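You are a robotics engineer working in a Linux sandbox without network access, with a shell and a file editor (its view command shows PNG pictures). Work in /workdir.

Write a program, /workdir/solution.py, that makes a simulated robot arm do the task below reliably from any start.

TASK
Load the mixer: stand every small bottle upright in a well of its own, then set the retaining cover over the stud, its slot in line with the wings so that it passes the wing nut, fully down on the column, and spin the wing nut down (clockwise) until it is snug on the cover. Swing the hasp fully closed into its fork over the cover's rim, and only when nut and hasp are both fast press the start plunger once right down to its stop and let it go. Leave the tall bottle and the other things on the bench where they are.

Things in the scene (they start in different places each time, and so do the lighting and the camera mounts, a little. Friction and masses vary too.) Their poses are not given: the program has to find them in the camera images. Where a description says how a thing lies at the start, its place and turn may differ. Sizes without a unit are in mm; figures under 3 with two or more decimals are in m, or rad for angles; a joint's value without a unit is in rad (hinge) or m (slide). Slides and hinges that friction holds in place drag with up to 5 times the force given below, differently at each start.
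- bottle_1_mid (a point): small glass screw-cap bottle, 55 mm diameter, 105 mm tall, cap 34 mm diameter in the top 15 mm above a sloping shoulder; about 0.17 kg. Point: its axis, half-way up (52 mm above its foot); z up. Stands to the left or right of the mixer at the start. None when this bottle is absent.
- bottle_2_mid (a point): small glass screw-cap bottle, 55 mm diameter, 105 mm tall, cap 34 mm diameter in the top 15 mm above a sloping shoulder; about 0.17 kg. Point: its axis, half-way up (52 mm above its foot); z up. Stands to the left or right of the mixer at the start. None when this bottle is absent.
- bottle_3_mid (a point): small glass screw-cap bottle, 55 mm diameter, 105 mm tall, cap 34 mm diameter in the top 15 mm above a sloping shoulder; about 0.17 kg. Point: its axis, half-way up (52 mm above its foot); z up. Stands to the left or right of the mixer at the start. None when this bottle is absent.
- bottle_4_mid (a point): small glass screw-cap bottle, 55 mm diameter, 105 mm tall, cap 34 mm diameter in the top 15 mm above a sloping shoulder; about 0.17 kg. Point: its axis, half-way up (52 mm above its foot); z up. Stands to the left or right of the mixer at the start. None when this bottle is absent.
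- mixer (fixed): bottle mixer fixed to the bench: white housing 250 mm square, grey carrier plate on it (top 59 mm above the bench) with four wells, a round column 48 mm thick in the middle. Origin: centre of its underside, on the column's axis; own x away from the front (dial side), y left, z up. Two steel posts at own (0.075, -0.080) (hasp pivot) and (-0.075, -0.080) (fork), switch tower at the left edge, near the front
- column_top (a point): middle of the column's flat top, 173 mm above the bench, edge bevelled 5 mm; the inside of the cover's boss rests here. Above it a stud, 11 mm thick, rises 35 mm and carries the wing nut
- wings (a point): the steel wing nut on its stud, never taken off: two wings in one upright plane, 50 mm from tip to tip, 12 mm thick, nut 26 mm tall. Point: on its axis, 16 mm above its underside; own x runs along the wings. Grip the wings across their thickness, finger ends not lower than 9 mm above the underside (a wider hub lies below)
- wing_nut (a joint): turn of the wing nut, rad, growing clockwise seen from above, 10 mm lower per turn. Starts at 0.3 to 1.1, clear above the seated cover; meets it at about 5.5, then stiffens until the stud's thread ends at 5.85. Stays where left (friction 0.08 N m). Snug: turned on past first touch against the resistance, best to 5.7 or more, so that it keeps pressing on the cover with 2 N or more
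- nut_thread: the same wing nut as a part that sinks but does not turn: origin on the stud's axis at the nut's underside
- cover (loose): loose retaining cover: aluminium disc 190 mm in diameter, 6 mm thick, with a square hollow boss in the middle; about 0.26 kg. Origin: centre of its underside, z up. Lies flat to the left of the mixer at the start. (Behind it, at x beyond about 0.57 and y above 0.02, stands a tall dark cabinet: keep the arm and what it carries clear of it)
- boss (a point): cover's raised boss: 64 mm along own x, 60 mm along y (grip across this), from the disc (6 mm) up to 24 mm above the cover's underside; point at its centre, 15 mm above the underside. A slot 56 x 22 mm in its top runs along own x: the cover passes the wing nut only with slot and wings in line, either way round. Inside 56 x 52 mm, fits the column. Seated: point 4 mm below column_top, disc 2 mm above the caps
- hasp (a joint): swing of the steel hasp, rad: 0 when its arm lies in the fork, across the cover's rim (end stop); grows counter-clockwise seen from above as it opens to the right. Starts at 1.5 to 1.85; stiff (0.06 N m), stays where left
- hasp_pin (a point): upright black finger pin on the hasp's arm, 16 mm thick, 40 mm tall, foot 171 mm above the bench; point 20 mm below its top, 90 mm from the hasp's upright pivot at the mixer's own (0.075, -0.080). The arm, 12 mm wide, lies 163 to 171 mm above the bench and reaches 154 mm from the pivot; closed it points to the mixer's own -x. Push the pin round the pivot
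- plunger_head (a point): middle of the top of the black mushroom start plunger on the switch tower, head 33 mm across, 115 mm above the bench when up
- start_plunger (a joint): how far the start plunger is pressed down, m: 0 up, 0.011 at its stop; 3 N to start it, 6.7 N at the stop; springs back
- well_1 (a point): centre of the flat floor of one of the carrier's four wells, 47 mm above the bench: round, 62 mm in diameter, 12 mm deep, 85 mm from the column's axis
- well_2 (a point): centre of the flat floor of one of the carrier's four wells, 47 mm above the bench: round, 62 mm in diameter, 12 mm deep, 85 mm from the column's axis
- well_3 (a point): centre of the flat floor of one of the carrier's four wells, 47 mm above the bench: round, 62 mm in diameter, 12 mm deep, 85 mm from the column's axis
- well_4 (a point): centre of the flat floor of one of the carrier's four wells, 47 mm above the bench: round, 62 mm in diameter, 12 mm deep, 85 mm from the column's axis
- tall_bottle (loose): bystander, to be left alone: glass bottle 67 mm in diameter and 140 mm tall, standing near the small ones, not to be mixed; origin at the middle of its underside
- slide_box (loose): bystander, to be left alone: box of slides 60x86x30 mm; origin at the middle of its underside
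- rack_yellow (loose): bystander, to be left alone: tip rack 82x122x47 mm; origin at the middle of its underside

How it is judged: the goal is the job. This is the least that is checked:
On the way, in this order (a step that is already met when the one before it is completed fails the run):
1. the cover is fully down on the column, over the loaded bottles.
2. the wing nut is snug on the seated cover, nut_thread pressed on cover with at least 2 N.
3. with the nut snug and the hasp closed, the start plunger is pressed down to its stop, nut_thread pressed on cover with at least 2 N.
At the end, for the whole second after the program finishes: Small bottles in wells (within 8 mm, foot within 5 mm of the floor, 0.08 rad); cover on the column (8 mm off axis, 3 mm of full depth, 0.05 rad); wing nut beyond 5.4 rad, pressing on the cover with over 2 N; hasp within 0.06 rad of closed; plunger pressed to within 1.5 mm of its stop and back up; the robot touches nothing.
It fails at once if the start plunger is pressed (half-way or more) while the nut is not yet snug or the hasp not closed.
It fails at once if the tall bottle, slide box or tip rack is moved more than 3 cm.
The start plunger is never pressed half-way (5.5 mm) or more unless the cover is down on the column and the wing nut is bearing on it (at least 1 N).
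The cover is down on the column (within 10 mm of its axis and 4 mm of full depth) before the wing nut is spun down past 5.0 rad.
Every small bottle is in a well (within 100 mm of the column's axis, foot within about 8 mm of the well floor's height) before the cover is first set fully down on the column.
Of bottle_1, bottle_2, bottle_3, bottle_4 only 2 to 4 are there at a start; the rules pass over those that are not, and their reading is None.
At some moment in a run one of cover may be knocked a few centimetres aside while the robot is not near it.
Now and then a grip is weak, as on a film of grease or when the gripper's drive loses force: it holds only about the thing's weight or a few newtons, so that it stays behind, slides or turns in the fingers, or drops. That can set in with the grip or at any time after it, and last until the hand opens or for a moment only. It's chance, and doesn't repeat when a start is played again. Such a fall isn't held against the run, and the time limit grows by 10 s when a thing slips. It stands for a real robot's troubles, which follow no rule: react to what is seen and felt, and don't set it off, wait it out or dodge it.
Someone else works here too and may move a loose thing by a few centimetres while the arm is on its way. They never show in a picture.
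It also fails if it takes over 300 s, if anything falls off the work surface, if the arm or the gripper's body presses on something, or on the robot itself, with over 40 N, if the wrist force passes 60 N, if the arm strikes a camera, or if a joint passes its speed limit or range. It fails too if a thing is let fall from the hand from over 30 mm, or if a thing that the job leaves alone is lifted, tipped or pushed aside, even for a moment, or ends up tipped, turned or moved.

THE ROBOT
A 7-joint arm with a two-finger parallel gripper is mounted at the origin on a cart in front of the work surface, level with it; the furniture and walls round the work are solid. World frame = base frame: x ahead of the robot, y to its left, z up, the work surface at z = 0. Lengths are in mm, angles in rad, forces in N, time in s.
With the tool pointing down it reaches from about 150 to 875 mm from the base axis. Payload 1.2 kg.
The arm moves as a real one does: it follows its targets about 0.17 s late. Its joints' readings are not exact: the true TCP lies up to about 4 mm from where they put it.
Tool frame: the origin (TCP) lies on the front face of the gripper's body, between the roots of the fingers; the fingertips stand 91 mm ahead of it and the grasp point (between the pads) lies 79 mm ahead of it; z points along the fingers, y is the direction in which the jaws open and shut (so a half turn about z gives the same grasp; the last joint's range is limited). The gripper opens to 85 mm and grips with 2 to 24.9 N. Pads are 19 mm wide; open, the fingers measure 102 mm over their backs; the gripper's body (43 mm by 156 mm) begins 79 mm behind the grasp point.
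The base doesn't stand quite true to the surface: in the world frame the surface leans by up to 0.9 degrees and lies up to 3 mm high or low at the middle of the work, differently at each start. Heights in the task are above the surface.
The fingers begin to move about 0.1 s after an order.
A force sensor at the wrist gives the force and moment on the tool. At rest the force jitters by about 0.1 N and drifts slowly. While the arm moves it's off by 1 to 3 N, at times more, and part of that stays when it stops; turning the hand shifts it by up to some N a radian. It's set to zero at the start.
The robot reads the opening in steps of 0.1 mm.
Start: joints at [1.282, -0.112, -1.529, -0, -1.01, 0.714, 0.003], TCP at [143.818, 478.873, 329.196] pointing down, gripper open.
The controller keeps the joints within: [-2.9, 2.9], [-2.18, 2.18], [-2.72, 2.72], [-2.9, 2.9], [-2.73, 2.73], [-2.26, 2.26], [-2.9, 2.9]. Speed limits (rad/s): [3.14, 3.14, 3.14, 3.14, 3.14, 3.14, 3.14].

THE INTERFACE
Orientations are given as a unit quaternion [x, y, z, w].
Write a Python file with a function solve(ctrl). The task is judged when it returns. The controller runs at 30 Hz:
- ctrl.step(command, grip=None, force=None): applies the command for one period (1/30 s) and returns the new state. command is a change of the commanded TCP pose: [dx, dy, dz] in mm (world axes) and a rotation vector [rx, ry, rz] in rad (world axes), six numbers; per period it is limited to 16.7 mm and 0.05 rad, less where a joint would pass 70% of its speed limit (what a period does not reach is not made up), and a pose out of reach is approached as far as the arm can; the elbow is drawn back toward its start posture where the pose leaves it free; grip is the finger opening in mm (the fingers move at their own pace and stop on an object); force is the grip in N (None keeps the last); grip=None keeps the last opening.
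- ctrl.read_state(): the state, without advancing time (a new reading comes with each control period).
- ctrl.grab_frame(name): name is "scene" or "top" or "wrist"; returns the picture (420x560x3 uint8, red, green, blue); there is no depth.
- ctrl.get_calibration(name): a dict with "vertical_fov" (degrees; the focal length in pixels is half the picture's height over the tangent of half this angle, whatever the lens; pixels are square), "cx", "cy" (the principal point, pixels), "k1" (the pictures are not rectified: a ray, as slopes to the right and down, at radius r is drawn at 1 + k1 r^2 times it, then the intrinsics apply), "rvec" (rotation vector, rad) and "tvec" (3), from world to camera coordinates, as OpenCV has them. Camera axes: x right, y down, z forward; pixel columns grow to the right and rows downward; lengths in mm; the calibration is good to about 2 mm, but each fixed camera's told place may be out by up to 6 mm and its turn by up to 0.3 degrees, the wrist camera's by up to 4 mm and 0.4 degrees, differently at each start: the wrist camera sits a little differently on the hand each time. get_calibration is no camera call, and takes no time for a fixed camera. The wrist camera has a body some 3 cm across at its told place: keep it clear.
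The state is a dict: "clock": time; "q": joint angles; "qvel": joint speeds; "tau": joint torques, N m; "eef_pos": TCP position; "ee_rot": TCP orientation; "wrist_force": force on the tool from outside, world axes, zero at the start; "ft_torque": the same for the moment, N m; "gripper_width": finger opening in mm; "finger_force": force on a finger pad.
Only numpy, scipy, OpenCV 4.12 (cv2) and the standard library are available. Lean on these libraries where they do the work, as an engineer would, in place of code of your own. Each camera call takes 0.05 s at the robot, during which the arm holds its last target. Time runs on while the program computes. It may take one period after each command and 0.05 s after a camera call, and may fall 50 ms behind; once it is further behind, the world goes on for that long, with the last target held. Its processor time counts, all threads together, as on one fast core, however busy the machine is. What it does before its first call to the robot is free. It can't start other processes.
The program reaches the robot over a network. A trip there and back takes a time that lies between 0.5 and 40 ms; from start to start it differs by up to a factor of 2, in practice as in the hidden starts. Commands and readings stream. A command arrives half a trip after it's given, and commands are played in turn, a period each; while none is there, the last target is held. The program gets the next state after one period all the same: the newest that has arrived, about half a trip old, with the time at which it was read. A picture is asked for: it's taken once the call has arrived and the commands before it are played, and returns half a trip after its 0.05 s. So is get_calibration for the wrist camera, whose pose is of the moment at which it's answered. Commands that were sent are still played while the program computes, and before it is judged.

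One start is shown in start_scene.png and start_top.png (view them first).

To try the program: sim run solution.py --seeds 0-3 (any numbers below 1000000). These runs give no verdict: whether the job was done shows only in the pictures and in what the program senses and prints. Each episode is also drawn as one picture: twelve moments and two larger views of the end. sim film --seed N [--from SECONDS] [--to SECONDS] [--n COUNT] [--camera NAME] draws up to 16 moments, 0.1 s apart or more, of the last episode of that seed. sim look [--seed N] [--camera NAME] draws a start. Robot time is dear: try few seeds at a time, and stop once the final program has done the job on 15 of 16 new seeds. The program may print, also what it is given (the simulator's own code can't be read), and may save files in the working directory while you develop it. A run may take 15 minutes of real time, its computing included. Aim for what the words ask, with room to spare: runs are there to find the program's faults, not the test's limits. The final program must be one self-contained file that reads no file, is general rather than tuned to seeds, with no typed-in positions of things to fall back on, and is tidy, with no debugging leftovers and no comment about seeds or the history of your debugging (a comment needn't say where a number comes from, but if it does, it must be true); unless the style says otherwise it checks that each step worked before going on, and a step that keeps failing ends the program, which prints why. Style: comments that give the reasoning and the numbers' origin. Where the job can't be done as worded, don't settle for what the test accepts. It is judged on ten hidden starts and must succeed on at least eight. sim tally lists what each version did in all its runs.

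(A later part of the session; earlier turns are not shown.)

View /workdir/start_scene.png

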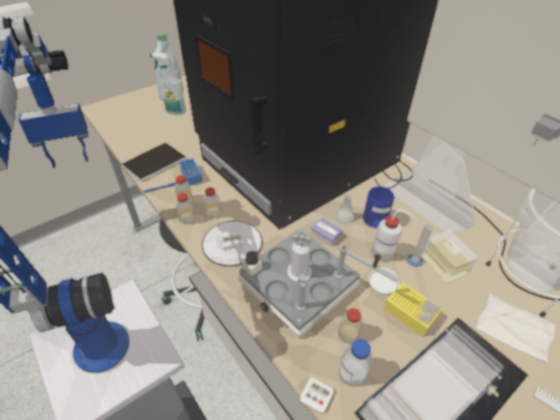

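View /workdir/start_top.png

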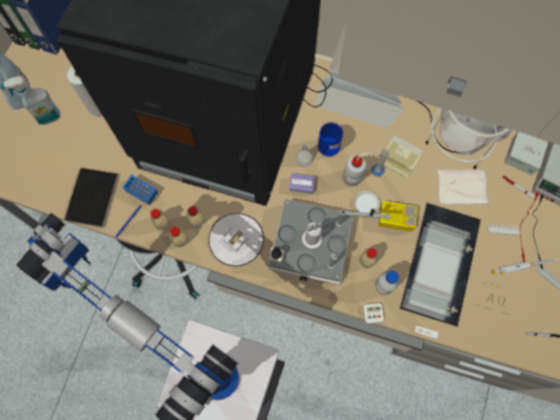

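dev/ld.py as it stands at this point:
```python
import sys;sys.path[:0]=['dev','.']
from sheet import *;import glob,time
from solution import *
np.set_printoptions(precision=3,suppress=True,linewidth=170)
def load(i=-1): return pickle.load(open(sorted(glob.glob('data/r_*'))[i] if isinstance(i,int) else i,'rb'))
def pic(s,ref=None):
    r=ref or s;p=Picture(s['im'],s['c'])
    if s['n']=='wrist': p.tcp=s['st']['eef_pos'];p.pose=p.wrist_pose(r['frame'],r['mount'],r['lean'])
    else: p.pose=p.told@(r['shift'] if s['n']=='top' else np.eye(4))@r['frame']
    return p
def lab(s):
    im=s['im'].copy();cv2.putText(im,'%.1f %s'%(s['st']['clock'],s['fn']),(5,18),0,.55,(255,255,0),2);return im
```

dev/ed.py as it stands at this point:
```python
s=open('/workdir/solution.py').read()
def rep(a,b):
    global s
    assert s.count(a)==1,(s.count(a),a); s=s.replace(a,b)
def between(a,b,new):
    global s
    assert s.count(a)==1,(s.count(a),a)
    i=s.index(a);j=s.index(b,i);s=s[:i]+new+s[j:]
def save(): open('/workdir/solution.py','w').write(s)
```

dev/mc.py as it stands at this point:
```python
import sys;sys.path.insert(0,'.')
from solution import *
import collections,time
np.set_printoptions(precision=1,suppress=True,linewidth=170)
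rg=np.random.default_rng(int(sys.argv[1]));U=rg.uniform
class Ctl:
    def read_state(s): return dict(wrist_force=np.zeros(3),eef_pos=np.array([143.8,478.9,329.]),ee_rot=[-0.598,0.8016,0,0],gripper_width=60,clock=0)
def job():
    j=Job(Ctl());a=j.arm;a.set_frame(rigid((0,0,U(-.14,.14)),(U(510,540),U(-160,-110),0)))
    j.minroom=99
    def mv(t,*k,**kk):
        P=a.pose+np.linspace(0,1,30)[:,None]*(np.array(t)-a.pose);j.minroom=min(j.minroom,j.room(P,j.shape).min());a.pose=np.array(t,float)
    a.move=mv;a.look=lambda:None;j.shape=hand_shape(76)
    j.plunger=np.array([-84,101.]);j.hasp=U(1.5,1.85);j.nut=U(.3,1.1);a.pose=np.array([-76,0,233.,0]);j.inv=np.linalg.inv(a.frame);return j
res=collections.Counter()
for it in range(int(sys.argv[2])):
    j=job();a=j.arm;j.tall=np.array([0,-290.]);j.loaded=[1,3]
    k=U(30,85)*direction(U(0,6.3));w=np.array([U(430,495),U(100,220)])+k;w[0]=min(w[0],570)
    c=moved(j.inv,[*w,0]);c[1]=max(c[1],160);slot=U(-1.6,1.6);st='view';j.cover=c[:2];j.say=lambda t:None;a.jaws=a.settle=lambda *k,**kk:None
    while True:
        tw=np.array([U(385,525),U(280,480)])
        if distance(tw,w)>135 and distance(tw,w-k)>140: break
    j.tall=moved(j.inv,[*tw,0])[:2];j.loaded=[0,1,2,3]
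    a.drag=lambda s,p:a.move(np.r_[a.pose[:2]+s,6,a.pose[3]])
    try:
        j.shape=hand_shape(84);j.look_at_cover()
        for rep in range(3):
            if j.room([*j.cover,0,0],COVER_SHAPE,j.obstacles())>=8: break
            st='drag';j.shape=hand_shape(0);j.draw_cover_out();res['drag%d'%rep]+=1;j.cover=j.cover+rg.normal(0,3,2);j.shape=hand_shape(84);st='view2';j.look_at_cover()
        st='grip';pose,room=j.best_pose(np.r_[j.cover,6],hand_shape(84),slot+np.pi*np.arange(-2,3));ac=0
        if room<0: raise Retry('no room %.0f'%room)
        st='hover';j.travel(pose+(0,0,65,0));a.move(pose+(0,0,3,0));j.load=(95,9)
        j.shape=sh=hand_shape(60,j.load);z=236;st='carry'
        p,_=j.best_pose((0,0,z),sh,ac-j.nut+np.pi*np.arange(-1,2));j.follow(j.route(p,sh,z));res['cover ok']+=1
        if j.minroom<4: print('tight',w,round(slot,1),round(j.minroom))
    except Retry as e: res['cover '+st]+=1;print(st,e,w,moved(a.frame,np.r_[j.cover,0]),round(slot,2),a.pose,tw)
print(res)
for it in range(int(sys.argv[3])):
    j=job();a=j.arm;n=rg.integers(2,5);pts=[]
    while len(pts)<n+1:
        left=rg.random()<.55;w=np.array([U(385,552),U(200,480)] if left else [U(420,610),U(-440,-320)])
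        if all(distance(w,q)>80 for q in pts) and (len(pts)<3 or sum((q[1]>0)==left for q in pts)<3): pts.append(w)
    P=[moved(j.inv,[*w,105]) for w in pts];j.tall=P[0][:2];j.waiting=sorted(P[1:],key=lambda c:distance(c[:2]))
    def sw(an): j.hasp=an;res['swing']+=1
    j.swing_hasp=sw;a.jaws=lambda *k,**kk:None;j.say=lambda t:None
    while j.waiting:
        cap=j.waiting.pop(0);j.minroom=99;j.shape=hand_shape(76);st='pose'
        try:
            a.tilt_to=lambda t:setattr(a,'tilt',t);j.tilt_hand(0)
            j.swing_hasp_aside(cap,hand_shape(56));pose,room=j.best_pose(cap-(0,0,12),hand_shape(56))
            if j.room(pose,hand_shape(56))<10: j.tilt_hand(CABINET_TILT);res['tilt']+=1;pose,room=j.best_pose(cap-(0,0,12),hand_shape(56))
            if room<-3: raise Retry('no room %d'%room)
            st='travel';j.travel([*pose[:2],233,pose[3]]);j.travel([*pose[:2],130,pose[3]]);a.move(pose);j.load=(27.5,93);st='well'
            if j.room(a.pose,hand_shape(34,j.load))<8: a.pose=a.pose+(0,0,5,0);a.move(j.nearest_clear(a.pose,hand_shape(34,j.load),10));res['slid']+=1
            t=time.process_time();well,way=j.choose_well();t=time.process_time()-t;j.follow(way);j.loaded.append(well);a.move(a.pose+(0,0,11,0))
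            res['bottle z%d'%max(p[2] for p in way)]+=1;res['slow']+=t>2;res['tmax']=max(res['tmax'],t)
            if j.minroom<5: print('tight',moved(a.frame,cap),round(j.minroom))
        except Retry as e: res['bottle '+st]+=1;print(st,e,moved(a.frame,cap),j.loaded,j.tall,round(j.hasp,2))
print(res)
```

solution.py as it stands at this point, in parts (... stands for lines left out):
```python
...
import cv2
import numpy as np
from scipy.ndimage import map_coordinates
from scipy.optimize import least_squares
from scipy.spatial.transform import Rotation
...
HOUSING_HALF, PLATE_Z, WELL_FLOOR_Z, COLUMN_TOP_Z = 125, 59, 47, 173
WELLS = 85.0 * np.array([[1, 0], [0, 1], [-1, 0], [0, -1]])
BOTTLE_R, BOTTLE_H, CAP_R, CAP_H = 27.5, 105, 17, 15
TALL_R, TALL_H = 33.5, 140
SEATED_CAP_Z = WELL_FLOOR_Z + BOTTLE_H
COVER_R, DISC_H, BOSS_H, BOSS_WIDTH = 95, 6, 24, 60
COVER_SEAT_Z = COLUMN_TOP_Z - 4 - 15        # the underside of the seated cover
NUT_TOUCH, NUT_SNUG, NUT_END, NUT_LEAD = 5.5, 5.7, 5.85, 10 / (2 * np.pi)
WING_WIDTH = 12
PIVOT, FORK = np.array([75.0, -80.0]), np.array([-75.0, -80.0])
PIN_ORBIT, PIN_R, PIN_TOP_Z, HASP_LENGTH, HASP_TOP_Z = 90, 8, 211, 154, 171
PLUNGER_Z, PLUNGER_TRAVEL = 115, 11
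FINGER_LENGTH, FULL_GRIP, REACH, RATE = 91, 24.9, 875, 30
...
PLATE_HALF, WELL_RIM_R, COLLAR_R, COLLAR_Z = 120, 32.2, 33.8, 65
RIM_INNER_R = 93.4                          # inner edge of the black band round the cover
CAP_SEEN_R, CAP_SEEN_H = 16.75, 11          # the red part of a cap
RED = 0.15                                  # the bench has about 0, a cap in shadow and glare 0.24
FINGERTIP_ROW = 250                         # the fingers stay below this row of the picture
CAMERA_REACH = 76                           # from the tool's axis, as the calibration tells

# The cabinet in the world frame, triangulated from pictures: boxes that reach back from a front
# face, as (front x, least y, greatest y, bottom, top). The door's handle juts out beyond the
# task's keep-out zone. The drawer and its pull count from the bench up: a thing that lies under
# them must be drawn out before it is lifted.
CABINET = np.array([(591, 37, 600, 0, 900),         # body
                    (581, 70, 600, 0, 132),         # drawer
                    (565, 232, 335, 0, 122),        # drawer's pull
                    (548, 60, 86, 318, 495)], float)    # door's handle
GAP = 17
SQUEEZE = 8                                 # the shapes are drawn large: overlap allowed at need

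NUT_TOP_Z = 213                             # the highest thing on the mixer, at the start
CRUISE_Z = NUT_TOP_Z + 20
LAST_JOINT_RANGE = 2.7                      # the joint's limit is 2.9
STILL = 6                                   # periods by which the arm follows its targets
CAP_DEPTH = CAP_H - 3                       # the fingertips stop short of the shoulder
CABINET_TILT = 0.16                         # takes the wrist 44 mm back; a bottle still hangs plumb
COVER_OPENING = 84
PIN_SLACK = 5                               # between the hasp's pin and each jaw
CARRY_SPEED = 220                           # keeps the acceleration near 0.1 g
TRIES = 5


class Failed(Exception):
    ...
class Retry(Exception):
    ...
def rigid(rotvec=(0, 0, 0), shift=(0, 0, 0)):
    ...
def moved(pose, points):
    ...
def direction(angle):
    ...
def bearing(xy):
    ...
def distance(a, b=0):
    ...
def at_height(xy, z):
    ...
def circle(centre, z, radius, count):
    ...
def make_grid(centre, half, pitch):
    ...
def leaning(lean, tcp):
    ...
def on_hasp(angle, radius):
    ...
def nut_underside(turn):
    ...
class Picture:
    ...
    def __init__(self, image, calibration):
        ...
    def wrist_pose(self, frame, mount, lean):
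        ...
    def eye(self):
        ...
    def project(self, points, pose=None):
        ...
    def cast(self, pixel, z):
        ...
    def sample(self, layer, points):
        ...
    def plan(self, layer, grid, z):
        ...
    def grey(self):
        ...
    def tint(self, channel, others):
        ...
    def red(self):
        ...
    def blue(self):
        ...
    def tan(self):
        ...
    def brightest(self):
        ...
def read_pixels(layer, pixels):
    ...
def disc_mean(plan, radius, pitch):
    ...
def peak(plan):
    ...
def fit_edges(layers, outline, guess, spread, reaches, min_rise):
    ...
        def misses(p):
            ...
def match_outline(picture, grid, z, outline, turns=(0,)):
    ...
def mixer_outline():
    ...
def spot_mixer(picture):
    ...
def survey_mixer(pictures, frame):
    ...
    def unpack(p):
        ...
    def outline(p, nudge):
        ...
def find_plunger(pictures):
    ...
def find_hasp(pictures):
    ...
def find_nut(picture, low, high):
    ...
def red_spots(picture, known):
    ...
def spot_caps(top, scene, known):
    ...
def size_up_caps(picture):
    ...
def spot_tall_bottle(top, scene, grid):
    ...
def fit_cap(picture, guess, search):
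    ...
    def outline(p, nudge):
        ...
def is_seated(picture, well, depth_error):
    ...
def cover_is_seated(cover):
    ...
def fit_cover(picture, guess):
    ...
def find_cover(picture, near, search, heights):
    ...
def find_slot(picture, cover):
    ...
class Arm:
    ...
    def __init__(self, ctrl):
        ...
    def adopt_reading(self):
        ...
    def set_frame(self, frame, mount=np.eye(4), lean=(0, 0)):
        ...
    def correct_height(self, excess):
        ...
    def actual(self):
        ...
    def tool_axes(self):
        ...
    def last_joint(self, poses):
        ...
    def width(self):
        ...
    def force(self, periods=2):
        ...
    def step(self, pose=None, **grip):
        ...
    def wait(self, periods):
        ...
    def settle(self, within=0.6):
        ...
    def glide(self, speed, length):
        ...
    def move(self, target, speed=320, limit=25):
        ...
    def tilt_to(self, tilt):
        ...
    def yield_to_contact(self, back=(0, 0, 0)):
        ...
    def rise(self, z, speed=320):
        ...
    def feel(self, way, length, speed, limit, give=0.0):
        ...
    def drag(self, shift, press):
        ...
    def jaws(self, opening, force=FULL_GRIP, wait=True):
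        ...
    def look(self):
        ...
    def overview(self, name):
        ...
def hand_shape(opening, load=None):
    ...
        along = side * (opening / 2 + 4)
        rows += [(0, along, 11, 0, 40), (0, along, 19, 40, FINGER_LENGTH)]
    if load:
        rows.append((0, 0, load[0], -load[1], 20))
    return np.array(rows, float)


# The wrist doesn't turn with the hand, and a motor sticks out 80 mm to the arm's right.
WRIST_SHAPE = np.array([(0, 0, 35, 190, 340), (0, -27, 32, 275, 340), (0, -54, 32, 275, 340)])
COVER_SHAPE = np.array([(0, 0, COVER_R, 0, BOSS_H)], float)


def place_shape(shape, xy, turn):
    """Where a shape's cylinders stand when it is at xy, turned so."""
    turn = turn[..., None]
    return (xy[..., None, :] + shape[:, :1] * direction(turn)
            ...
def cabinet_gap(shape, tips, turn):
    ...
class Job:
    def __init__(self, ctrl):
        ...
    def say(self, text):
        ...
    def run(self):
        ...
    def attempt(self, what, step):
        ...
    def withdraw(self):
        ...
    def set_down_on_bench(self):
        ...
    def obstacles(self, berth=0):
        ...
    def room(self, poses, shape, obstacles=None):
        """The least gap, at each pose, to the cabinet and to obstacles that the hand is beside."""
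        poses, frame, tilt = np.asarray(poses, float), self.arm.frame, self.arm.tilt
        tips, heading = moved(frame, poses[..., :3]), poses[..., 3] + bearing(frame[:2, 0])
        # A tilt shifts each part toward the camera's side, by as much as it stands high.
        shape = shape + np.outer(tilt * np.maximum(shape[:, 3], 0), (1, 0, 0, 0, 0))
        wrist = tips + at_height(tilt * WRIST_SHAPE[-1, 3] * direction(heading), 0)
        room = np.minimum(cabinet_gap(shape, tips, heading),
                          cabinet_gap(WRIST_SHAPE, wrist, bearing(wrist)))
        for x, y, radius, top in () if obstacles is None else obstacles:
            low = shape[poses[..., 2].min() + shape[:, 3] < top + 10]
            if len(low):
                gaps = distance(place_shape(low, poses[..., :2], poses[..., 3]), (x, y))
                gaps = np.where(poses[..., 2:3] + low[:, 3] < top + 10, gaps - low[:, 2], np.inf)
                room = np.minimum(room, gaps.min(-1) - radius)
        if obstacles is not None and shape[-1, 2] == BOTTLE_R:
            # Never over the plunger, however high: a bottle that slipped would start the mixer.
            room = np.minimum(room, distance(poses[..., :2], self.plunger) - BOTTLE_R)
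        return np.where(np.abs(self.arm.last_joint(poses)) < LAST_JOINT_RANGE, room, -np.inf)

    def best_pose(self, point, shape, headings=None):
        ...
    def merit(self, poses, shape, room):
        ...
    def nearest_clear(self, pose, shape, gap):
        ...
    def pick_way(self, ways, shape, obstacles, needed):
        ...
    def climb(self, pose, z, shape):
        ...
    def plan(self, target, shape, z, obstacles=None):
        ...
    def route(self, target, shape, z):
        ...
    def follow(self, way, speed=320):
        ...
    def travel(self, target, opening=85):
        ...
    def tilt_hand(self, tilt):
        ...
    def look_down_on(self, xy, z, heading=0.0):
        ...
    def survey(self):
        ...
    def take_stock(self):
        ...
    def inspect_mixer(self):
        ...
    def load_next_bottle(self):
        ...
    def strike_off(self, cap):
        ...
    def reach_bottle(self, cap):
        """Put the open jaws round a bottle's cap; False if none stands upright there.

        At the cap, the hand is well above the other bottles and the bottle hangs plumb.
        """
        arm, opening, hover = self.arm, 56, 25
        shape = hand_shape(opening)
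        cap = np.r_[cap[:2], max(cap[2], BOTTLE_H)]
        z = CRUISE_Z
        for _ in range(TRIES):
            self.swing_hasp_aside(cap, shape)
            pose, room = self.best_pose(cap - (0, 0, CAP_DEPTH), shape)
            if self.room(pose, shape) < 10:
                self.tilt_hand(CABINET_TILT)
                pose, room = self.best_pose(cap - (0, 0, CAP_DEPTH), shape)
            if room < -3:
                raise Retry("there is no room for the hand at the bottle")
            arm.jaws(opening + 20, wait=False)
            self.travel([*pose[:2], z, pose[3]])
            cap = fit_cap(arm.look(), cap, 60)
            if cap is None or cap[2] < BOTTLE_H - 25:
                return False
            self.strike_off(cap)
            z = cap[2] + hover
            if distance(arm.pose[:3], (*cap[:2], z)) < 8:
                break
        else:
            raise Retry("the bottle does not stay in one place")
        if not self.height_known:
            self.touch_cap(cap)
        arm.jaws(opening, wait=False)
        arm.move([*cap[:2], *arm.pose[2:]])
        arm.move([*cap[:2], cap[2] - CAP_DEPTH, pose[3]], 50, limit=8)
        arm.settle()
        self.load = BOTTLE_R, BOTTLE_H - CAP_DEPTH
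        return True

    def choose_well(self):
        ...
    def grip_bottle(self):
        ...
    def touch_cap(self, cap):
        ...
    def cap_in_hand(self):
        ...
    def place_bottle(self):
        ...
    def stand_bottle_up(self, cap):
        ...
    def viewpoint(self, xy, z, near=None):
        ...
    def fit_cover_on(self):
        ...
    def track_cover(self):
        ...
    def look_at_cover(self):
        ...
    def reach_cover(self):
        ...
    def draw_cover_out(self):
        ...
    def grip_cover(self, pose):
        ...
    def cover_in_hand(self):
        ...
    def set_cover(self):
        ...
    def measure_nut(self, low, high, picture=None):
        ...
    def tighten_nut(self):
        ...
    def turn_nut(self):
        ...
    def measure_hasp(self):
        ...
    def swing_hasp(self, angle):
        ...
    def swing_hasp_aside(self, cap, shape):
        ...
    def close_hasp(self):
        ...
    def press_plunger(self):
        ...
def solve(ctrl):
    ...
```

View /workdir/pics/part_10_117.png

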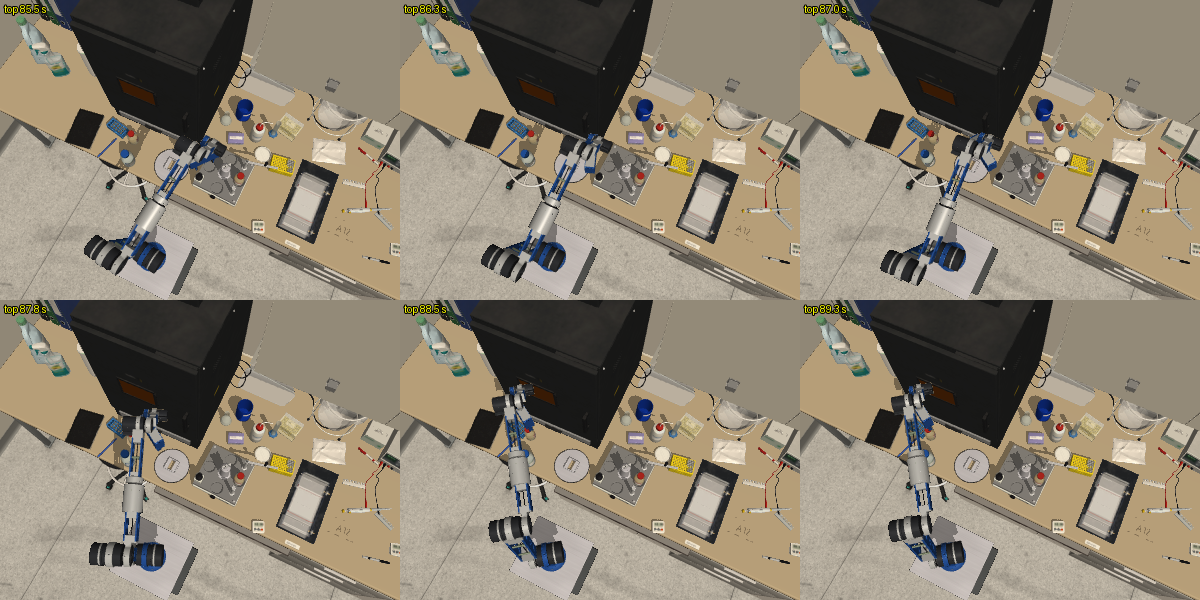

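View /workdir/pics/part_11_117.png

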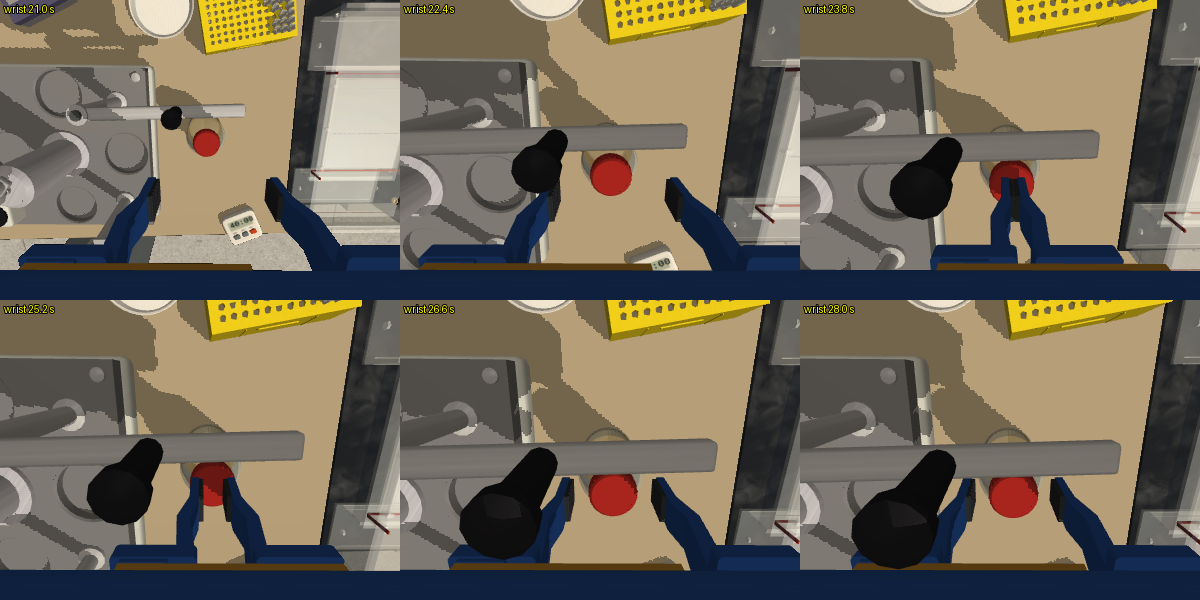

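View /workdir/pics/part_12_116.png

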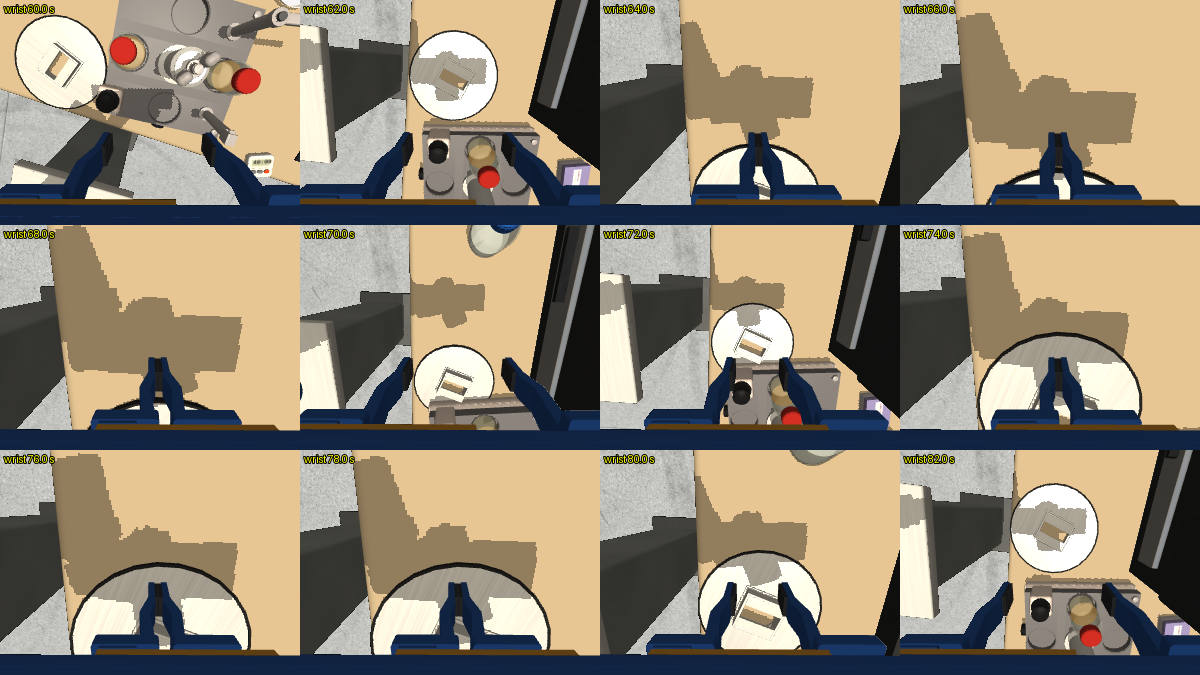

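```bash
cd /workdir && cat > dev/c7.py <<'EOF'
from ld import *
R=[load(f)[0] for f in sorted(glob.glob('data/r_*'))[-7:]]
ims=[]
for sh in (R[-1],R[-2],R[-4]):
  for n in ('top','scene'):
    s=[s for s in sh if s['n']==n][0];p=Picture(s['im'],s['c'])
    o=(p.project([580,260,480])-(70,75)).astype(int);o=np.maximum(o,0);print(n,o,p.eye())
    im=s['im'][o[1]:o[1]+140,o[0]:o[0]+140].astype(np.float32);m=np.median(im)
    im=cv2.resize(np.clip((im-m)*5+90,0,255).astype(np.uint8),None,fx=4,fy=4,interpolation=cv2.INTER_CUBIC)
    for z in (400,500,600):
        for y in (200,300,400):
            q=((p.project([592,y,z])-o+.5)*4).astype(int);cv2.circle(im,tuple(q),2,(0,255,0),-1);cv2.putText(im,'%d,%d'%(y,z),tuple(q+3),0,.35,(0,255,0),1)
    ims.append(im)
sheet(ims[0::2]+ims[1::2],3)
EOF
python3 dev/c7.py
```

View /workdir/pics/z.png

```text
top [111  58] [  13.627 -200.712 1782.736]
scene [149   0] [ 116.664 -608.549  950.414]
top [122  58] [  -5.783 -200.458 1758.251]
scene [145   0] [ 100.553 -601.481  913.778]
top [125  50] [  45.857 -227.387 1773.583]
scene [149   0] [ 113.735 -607.922  918.871]
```

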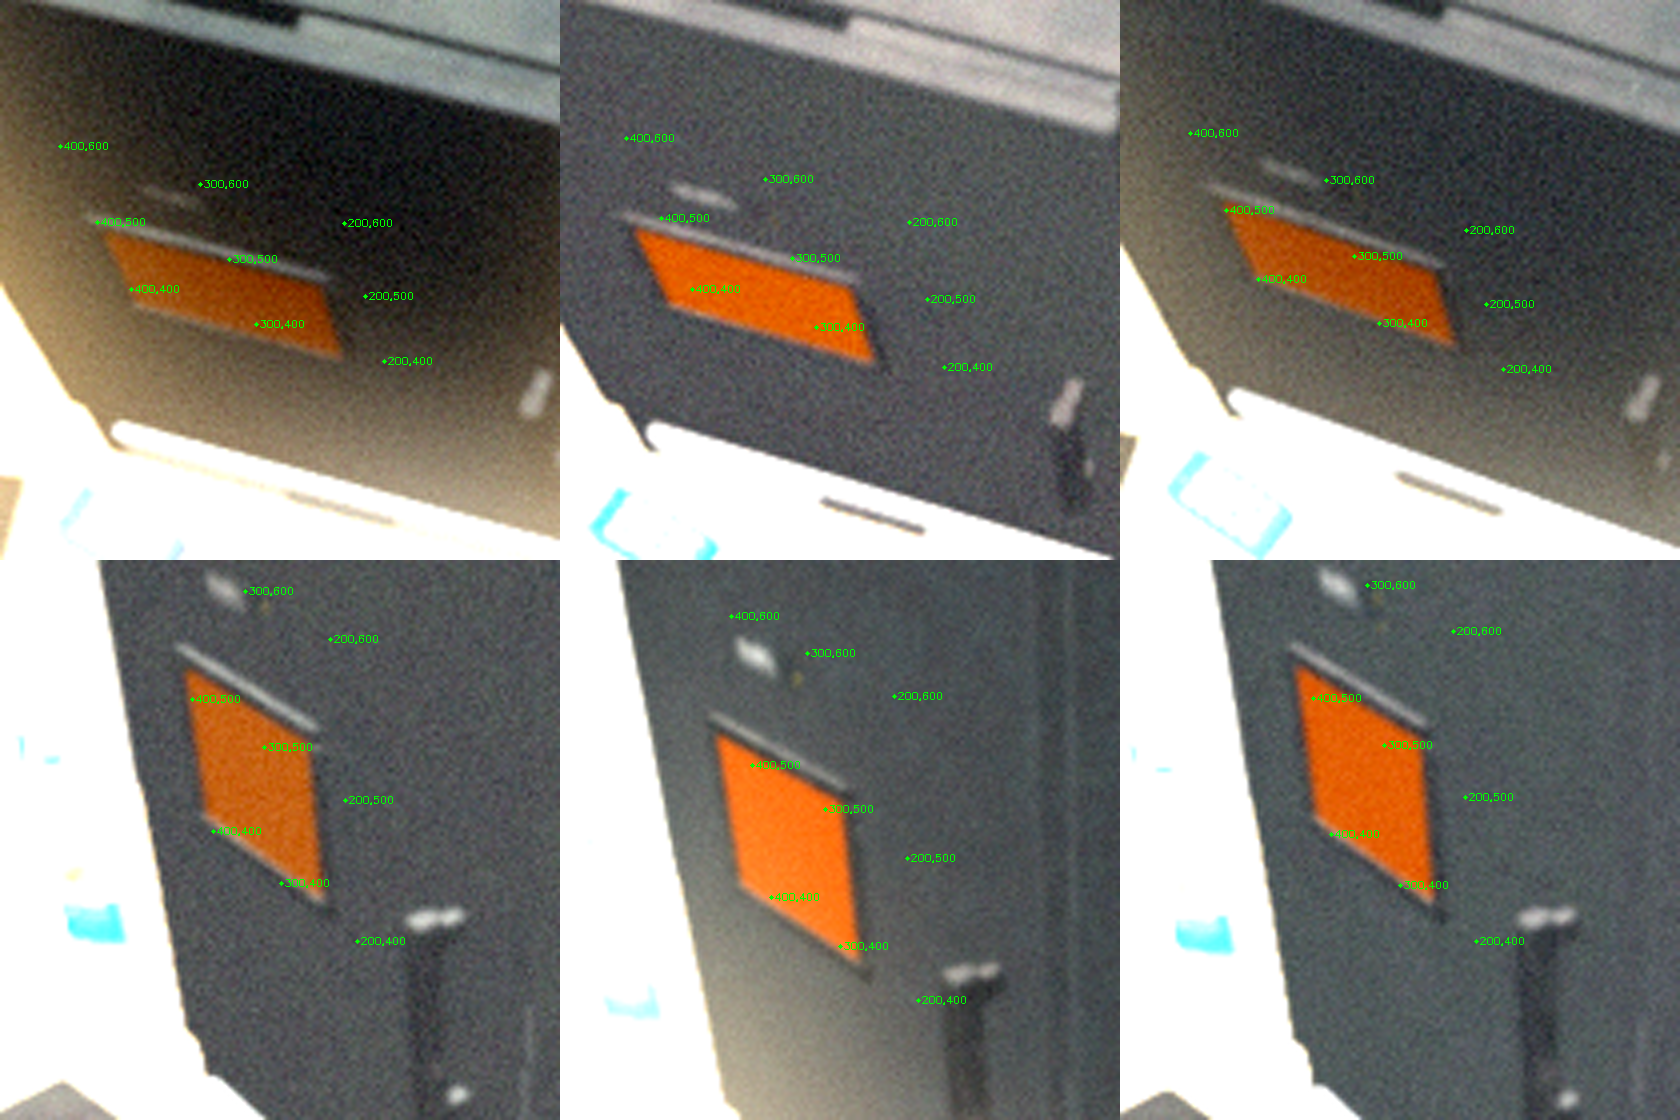

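```bash
cd /workdir && cat > dev/c8.py <<'EOF'
from ld import *
R=[load(f)[0] for f in sorted(glob.glob('data/r_*'))[-7:]]
# pixel picks in the 4x enlargements: (top, scene) per recording
picks={'knob centre':[((170,195),(227,591)),((705-560,195),(756-560,655)),((1288-1120,171),(1337-1120,584))],
'knob left':[((146,188),(210,580)),((676-560,187),(740-560,645)),((1264-1120,162),(1323-1120,574))],
'knob right':[((194,203),(240,602)),((735-560,205),(772-560,666)),((1313-1120,182),(1353-1120,597))],
'frame top left':[((85,214),(178,648)),((622-560,213),(711-560,713)),((1212-1120,187),(1293-1120,647))],
'frame top right':[((328,278),(316,728)),((858-560,279),(849-560,790)),((1443-1120,265),(1425-1120,724))],
'win top right':[((322,286),(308,742)),((851-560,290),(842-560,803)),((1436-1120,273),(1419-1120,740))],
'win bottom right':[((343,356),(323,899)),((876-560,362),(860-560,961)),((1455-1120,345),(1435-1120,903))],
'win bottom left':[((133,298),(206,815)),((670-560,303),(739-560,882)),((1257-1120,277),(1315-1120,817))],
'handle top':[((532,408),(421,920)),((1063-560,415),(956-560,974)),((1638-1120,410),(1533-1120,918))]}
for name,pk in picks.items():
    out=[]
    for sh,(a,b) in zip((R[-1],R[-2],R[-4]),pk):
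        P=[];px=[]
        for n,q in (('top',a),('scene',(b[0],b[1]-560))):
            s=[s for s in sh if s['n']==n][0];p=Picture(s['im'],s['c']);o=np.maximum((p.project([580,260,480])-(70,75)).astype(int),0)
            P.append(p);px.append(np.array(q)/4-.5+o)
        r=least_squares(lambda X:np.r_[P[0].project(X)-px[0],P[1].project(X)-px[1]],[580,260,480]);out.append(r.x.round())
    print(name,*out)
print([sh[-1]['frame'][:3,2] for sh in (R[-1],R[-2],R[-4])])
# the wrist as the fixed cameras see it, with the model drawn over it
ims=[]
for sh in (R[-2],R[-4]):
  for n in ('top','scene'):
    for s in [s for s in sh if s['n']==n and s['st']['clock']>10][:2]:
        p=Picture(s['im'],s['c']);t=s['st']['eef_pos']-(0,0,91);o=np.maximum((p.project(t+(0,0,270))-70).astype(int),0)
        im=cv2.resize(np.clip(255*(s['im'][o[1]:o[1]+140,o[0]:o[0]+140]/255.)**.6,0,255).astype(np.uint8),None,fx=3,fy=3,interpolation=cv2.INTER_CUBIC)
        for c,row in zip(place_shape(WRIST_SHAPE,t[:2],np.array(bearing(t))),WRIST_SHAPE):
            for z,col in zip(row[3:],((0,255,0),(255,0,0))):
                for q in p.project(circle(c,t[2]+z,row[2],20)[0]): cv2.circle(im,tuple(((q-o+.5)*3).astype(int)),1,col,-1)
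        ims.append(im)
sheet(ims,4)
EOF
python3 dev/c8.py
```

View /workdir/pics/z.png

```text
knob centre [584. 317. 596.] [573. 335. 594.] [589. 330. 595.]
knob left [582. 333. 599.] [572. 355. 596.] [588. 346. 597.]
knob right [584. 300. 594.] [573. 314. 593.] [590. 312. 591.]
frame top left [580. 392. 540.] [570. 409. 539.] [586. 400. 538.]
frame top right [581. 214. 544.] [575. 238. 536.] [587. 227. 540.]
win top right [578. 219. 535.] [571. 242. 527.] [585. 233. 528.]
win bottom right [578. 221. 426.] [573. 242. 418.] [587. 237. 416.]
win bottom left [580. 387. 421.] [569. 403. 418.] [581. 393. 420.]
handle top [555.  66. 489.] [550.  88. 480.] [563.  80. 479.]
[array([ 0.002, -0.001,  1.   ]), array([-0.01 ,  0.008,  1.   ]), array([ 0.007, -0.001,  1.   ])]
```

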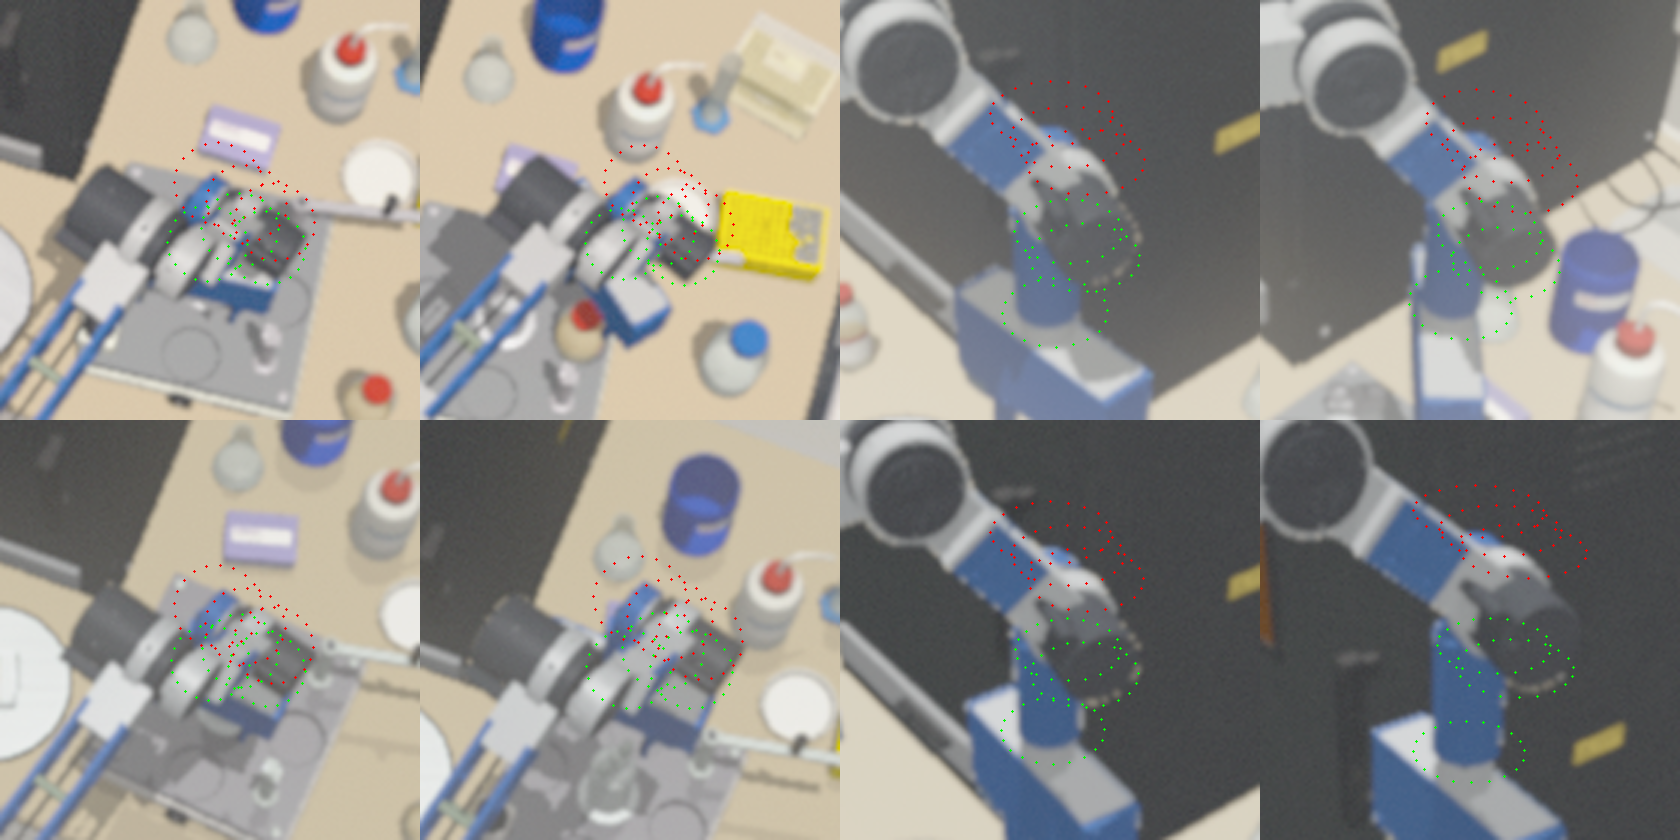

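```bash
cd /workdir/dev && python3 - <<'EOF'
import ed
ed.between("# The cabinet in the world frame","GAP = 17",'''# The cabinet in the world frame, triangulated from pictures and enlarged by what the base's lean
# can do: boxes that reach back from a front face, as (front x, least y, greatest y, bottom, top).
# The door's handle juts out beyond the task's keep-out zone. The drawer and its pull count from
# the bench up: a thing that lies under them must be drawn out before it is lifted.
CABINET = np.array([(585, 37, 600, 0, 900),         # body
                    (581, 70, 600, 0, 132),         # drawer
                    (565, 232, 335, 0, 122),        # drawer's pull
                    (570, 205, 415, 400, 610),      # door's window and the knob above it
                    (547, 58, 92, 318, 495)], float)    # door's handle
''')
ed.between("# The wrist doesn't turn with the hand","COVER_SHAPE =","""# The wrist doesn't turn with the hand, and a flat-ended motor sticks out 88 mm to the arm's right.
WRIST_SHAPE = np.array([(0, 0, 35, 190, 340), (0, -40, 34, 255, 340),
                        (-20, -74, 14, 255, 340), (20, -74, 14, 255, 340)])
# The space through which the camera sees a cap between the fingers.
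SIGHT_SHAPE = np.array([(36, 0, 14, 55, 130)])
""")
ed.rep("CABINET_TILT = 0.16                         # takes the wrist 44 mm back; a bottle still hangs plumb","CABINET_TILT = 0.26                         # takes the wrist 66 mm back; a bottle still hangs plumb")
ed.rep("""        shape = hand_shape(opening)
        cap = np.r_""","""        shape = np.vstack([hand_shape(opening), SIGHT_SHAPE])
        cap = np.r_""")
ed.rep("            if self.room(pose, shape) < 10:\n","            if self.room([pose, [*pose[:2], CRUISE_Z, pose[3]]], shape).min() < 12:\n")
ed.save()
s=open('mc.py').read()
s=s.replace("j.room(pose,hand_shape(56))<10","j.room([pose,[*pose[:2],233,pose[3]]],SH).min()<12").replace("hand_shape(56)","SH").replace("res=coll","SH=np.vstack([hand_shape(56),SIGHT_SHAPE])\nres=coll").replace("U(385,552)","U(385,548)").replace("U(200,480)","U(200,430)")
open('mc.py','w').write(s)
EOF
cd /workdir; awk 'length>100{print FNR": "length}' solution.py; python3 dev/mc.py 2 300 0 & python3 dev/mc.py 3 0 100 & python3 dev/mc.py 4 0 100; wait
cat > dev/c9.py <<'EOF'
from ld import *
for f in sys.argv[1:] or sorted(glob.glob('data/r_*'))[-6:-1]:
    sh,log=load(f);E=[]
    for l in log[::5]:
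        s=l[2];R=Rotation.from_quat(s['ee_rot']).as_matrix();t=s['eef_pos']
        if t[1]>150 and t[0]>400:
            w=t-164*R[:,2];d=(s['q'][6]+bearing(-R[:2,0])-bearing(w)+np.pi)%(2*np.pi)-np.pi;E.append((d,np.arccos(-R[2,2])))
    E=np.array(E)
    for nm,m in (('upright',E[:,1]<.05),('tilted',E[:,1]>.1)):
        if m.any(): print(f,nm,E[m,0].min().round(2),E[m,0].max().round(2))
EOF
python3 dev/c9.py
```

```text
Counter({'cover ok': 300, 'drag0': 161})
Counter({'cover ok': 300, 'drag0': 161})
Counter()
travel there is no clear way past the cabinet [531.4 337.9 105. ] [3, 1] [ -44.1 -310.1] 1.63
tight [545.5 280.6 105. ] 3
tight [544.9 200.5 105. ] 4
Counter({'bottle z222': 107, 'bottle z166': 84, 'tilt': 76, 'bottle z259': 48, 'bottle z292': 39, 'bottle z320': 26, 'swing': 21, 'slid': 17, 'slow': 15, 'tmax': 2.7306118239999932, 'bottle travel': 1})
Counter()
tight [546.9 202.4 105. ] 1
tight [547.5 290.3 105. ] 5
pose no room -3 [509.8 258.2 105. ] [3, 0] [  5.2 495.3] 0.9
tight [546.5 241.  105. ] 3
Counter({'bottle z222': 104, 'bottle z166': 83, 'tilt': 69, 'bottle z259': 57, 'bottle z292': 47, 'bottle z320': 25, 'swing': 21, 'slid': 14, 'slow': 12, 'tmax': 2.6229028440000093, 'bottle pose': 1})
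data/r_1799221836.pkl upright 0.01 0.02
data/r_1799221859.pkl upright 0.0 0.0
data/r_1799221863.pkl upright 0.0 0.0
data/r_1799221888.pkl upright 0.01 0.02
data/r_1799221957.pkl upright 0.0 0.01
```

```bash
cd /workdir/dev && python3 - <<'EOF'
import ed
ed.between("        # A tilt shifts each part","        for x, y, radius, top in () if","""        # A tilt shifts each part toward the camera's side, by as much as it stands high. With the
        # forearm sloping at some 45 degrees, its sideways share also turns the wrist by as much.
        shape = shape + np.outer(tilt * np.maximum(shape[:, 3], 0), (1, 0, 0, 0, 0))
        wrist = tips + at_height(tilt * WRIST_SHAPE[-1, 3] * direction(heading), 0)
        turn = bearing(wrist) + tilt * np.sin(heading - bearing(wrist))
        room = np.minimum(cabinet_gap(shape, tips, heading), cabinet_gap(WRIST_SHAPE, wrist, turn))
""")
ed.save()
s=open('mc.py').read()
s=s.replace("j.loaded,j.tall,round(j.hasp,2))","moved(a.frame,np.r_[j.tall,0]),[moved(a.frame,w) for w in j.waiting],a.pose,pose,room,j.room(pose,SH),a.tilt)")
open('mc.py','w').write(s)
EOF
cd /workdir; awk 'length>100{print FNR": "length}' solution.py; python3 dev/mc.py 5 0 100 & python3 dev/mc.py 3 0 100 & python3 dev/mc.py 4 0 100; wait
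```

```text
Counter()
travel there is no clear way past the cabinet [531.4 337.9 105. ] [ 458.  -418.1    0. ] [array([420. , 365.8, 105. ])] [-76.    0.  233.   -1.9] [-56.4 449.3  93.    3.2] 23.806281833136495 23.806281833136495 0.26
tight [546.7 381.4 105. ] 2
tight [545.5 280.6 105. ] 3
tight [544.9 200.5 105. ] 4
Counter({'bottle z222': 107, 'bottle z166': 84, 'tilt': 76, 'bottle z259': 48, 'bottle z292': 41, 'bottle z320': 24, 'swing': 21, 'slow': 19, 'slid': 17, 'tmax': 2.9628475709999975, 'bottle travel': 1})
Counter()
tight [546.9 202.4 105. ] 1
tight [547.5 290.3 105. ] 5
pose no room -3 [509.8 258.2 105. ] [504.6 338.9   0. ] [array([424. , 304.1, 105. ])] [-76.    0.  233.    0.6] [  5.8 414.5  93.    2.6] -3.7269221353882287 29.28980774338345 0.26
tight [546.5 241.  105. ] 3
Counter({'bottle z222': 104, 'bottle z166': 83, 'tilt': 69, 'bottle z259': 58, 'bottle z292': 47, 'bottle z320': 24, 'swing': 21, 'slow': 17, 'slid': 14, 'tmax': 3.0470519449999927, 'bottle pose': 1})
Counter()
tight [548.  420.1 105. ] 5
pose no room -4 [509.2 262.2 105. ] [438.5 301.    0. ] [array([418.5, 429.1, 105. ])] [-76.   0. 233.   0.] [ 26.8 385.2  93.    3. ] -4.108335920002332 44.51787445151433 0.26
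tight [546.  383.9 105. ] 4
Counter({'bottle z222': 99, 'bottle z166': 91, 'tilt': 63, 'bottle z259': 49, 'bottle z292': 49, 'bottle z320': 27, 'swing': 24, 'slow': 19, 'slid': 16, 'tmax': 2.747256808000003, 'bottle pose': 1})
```

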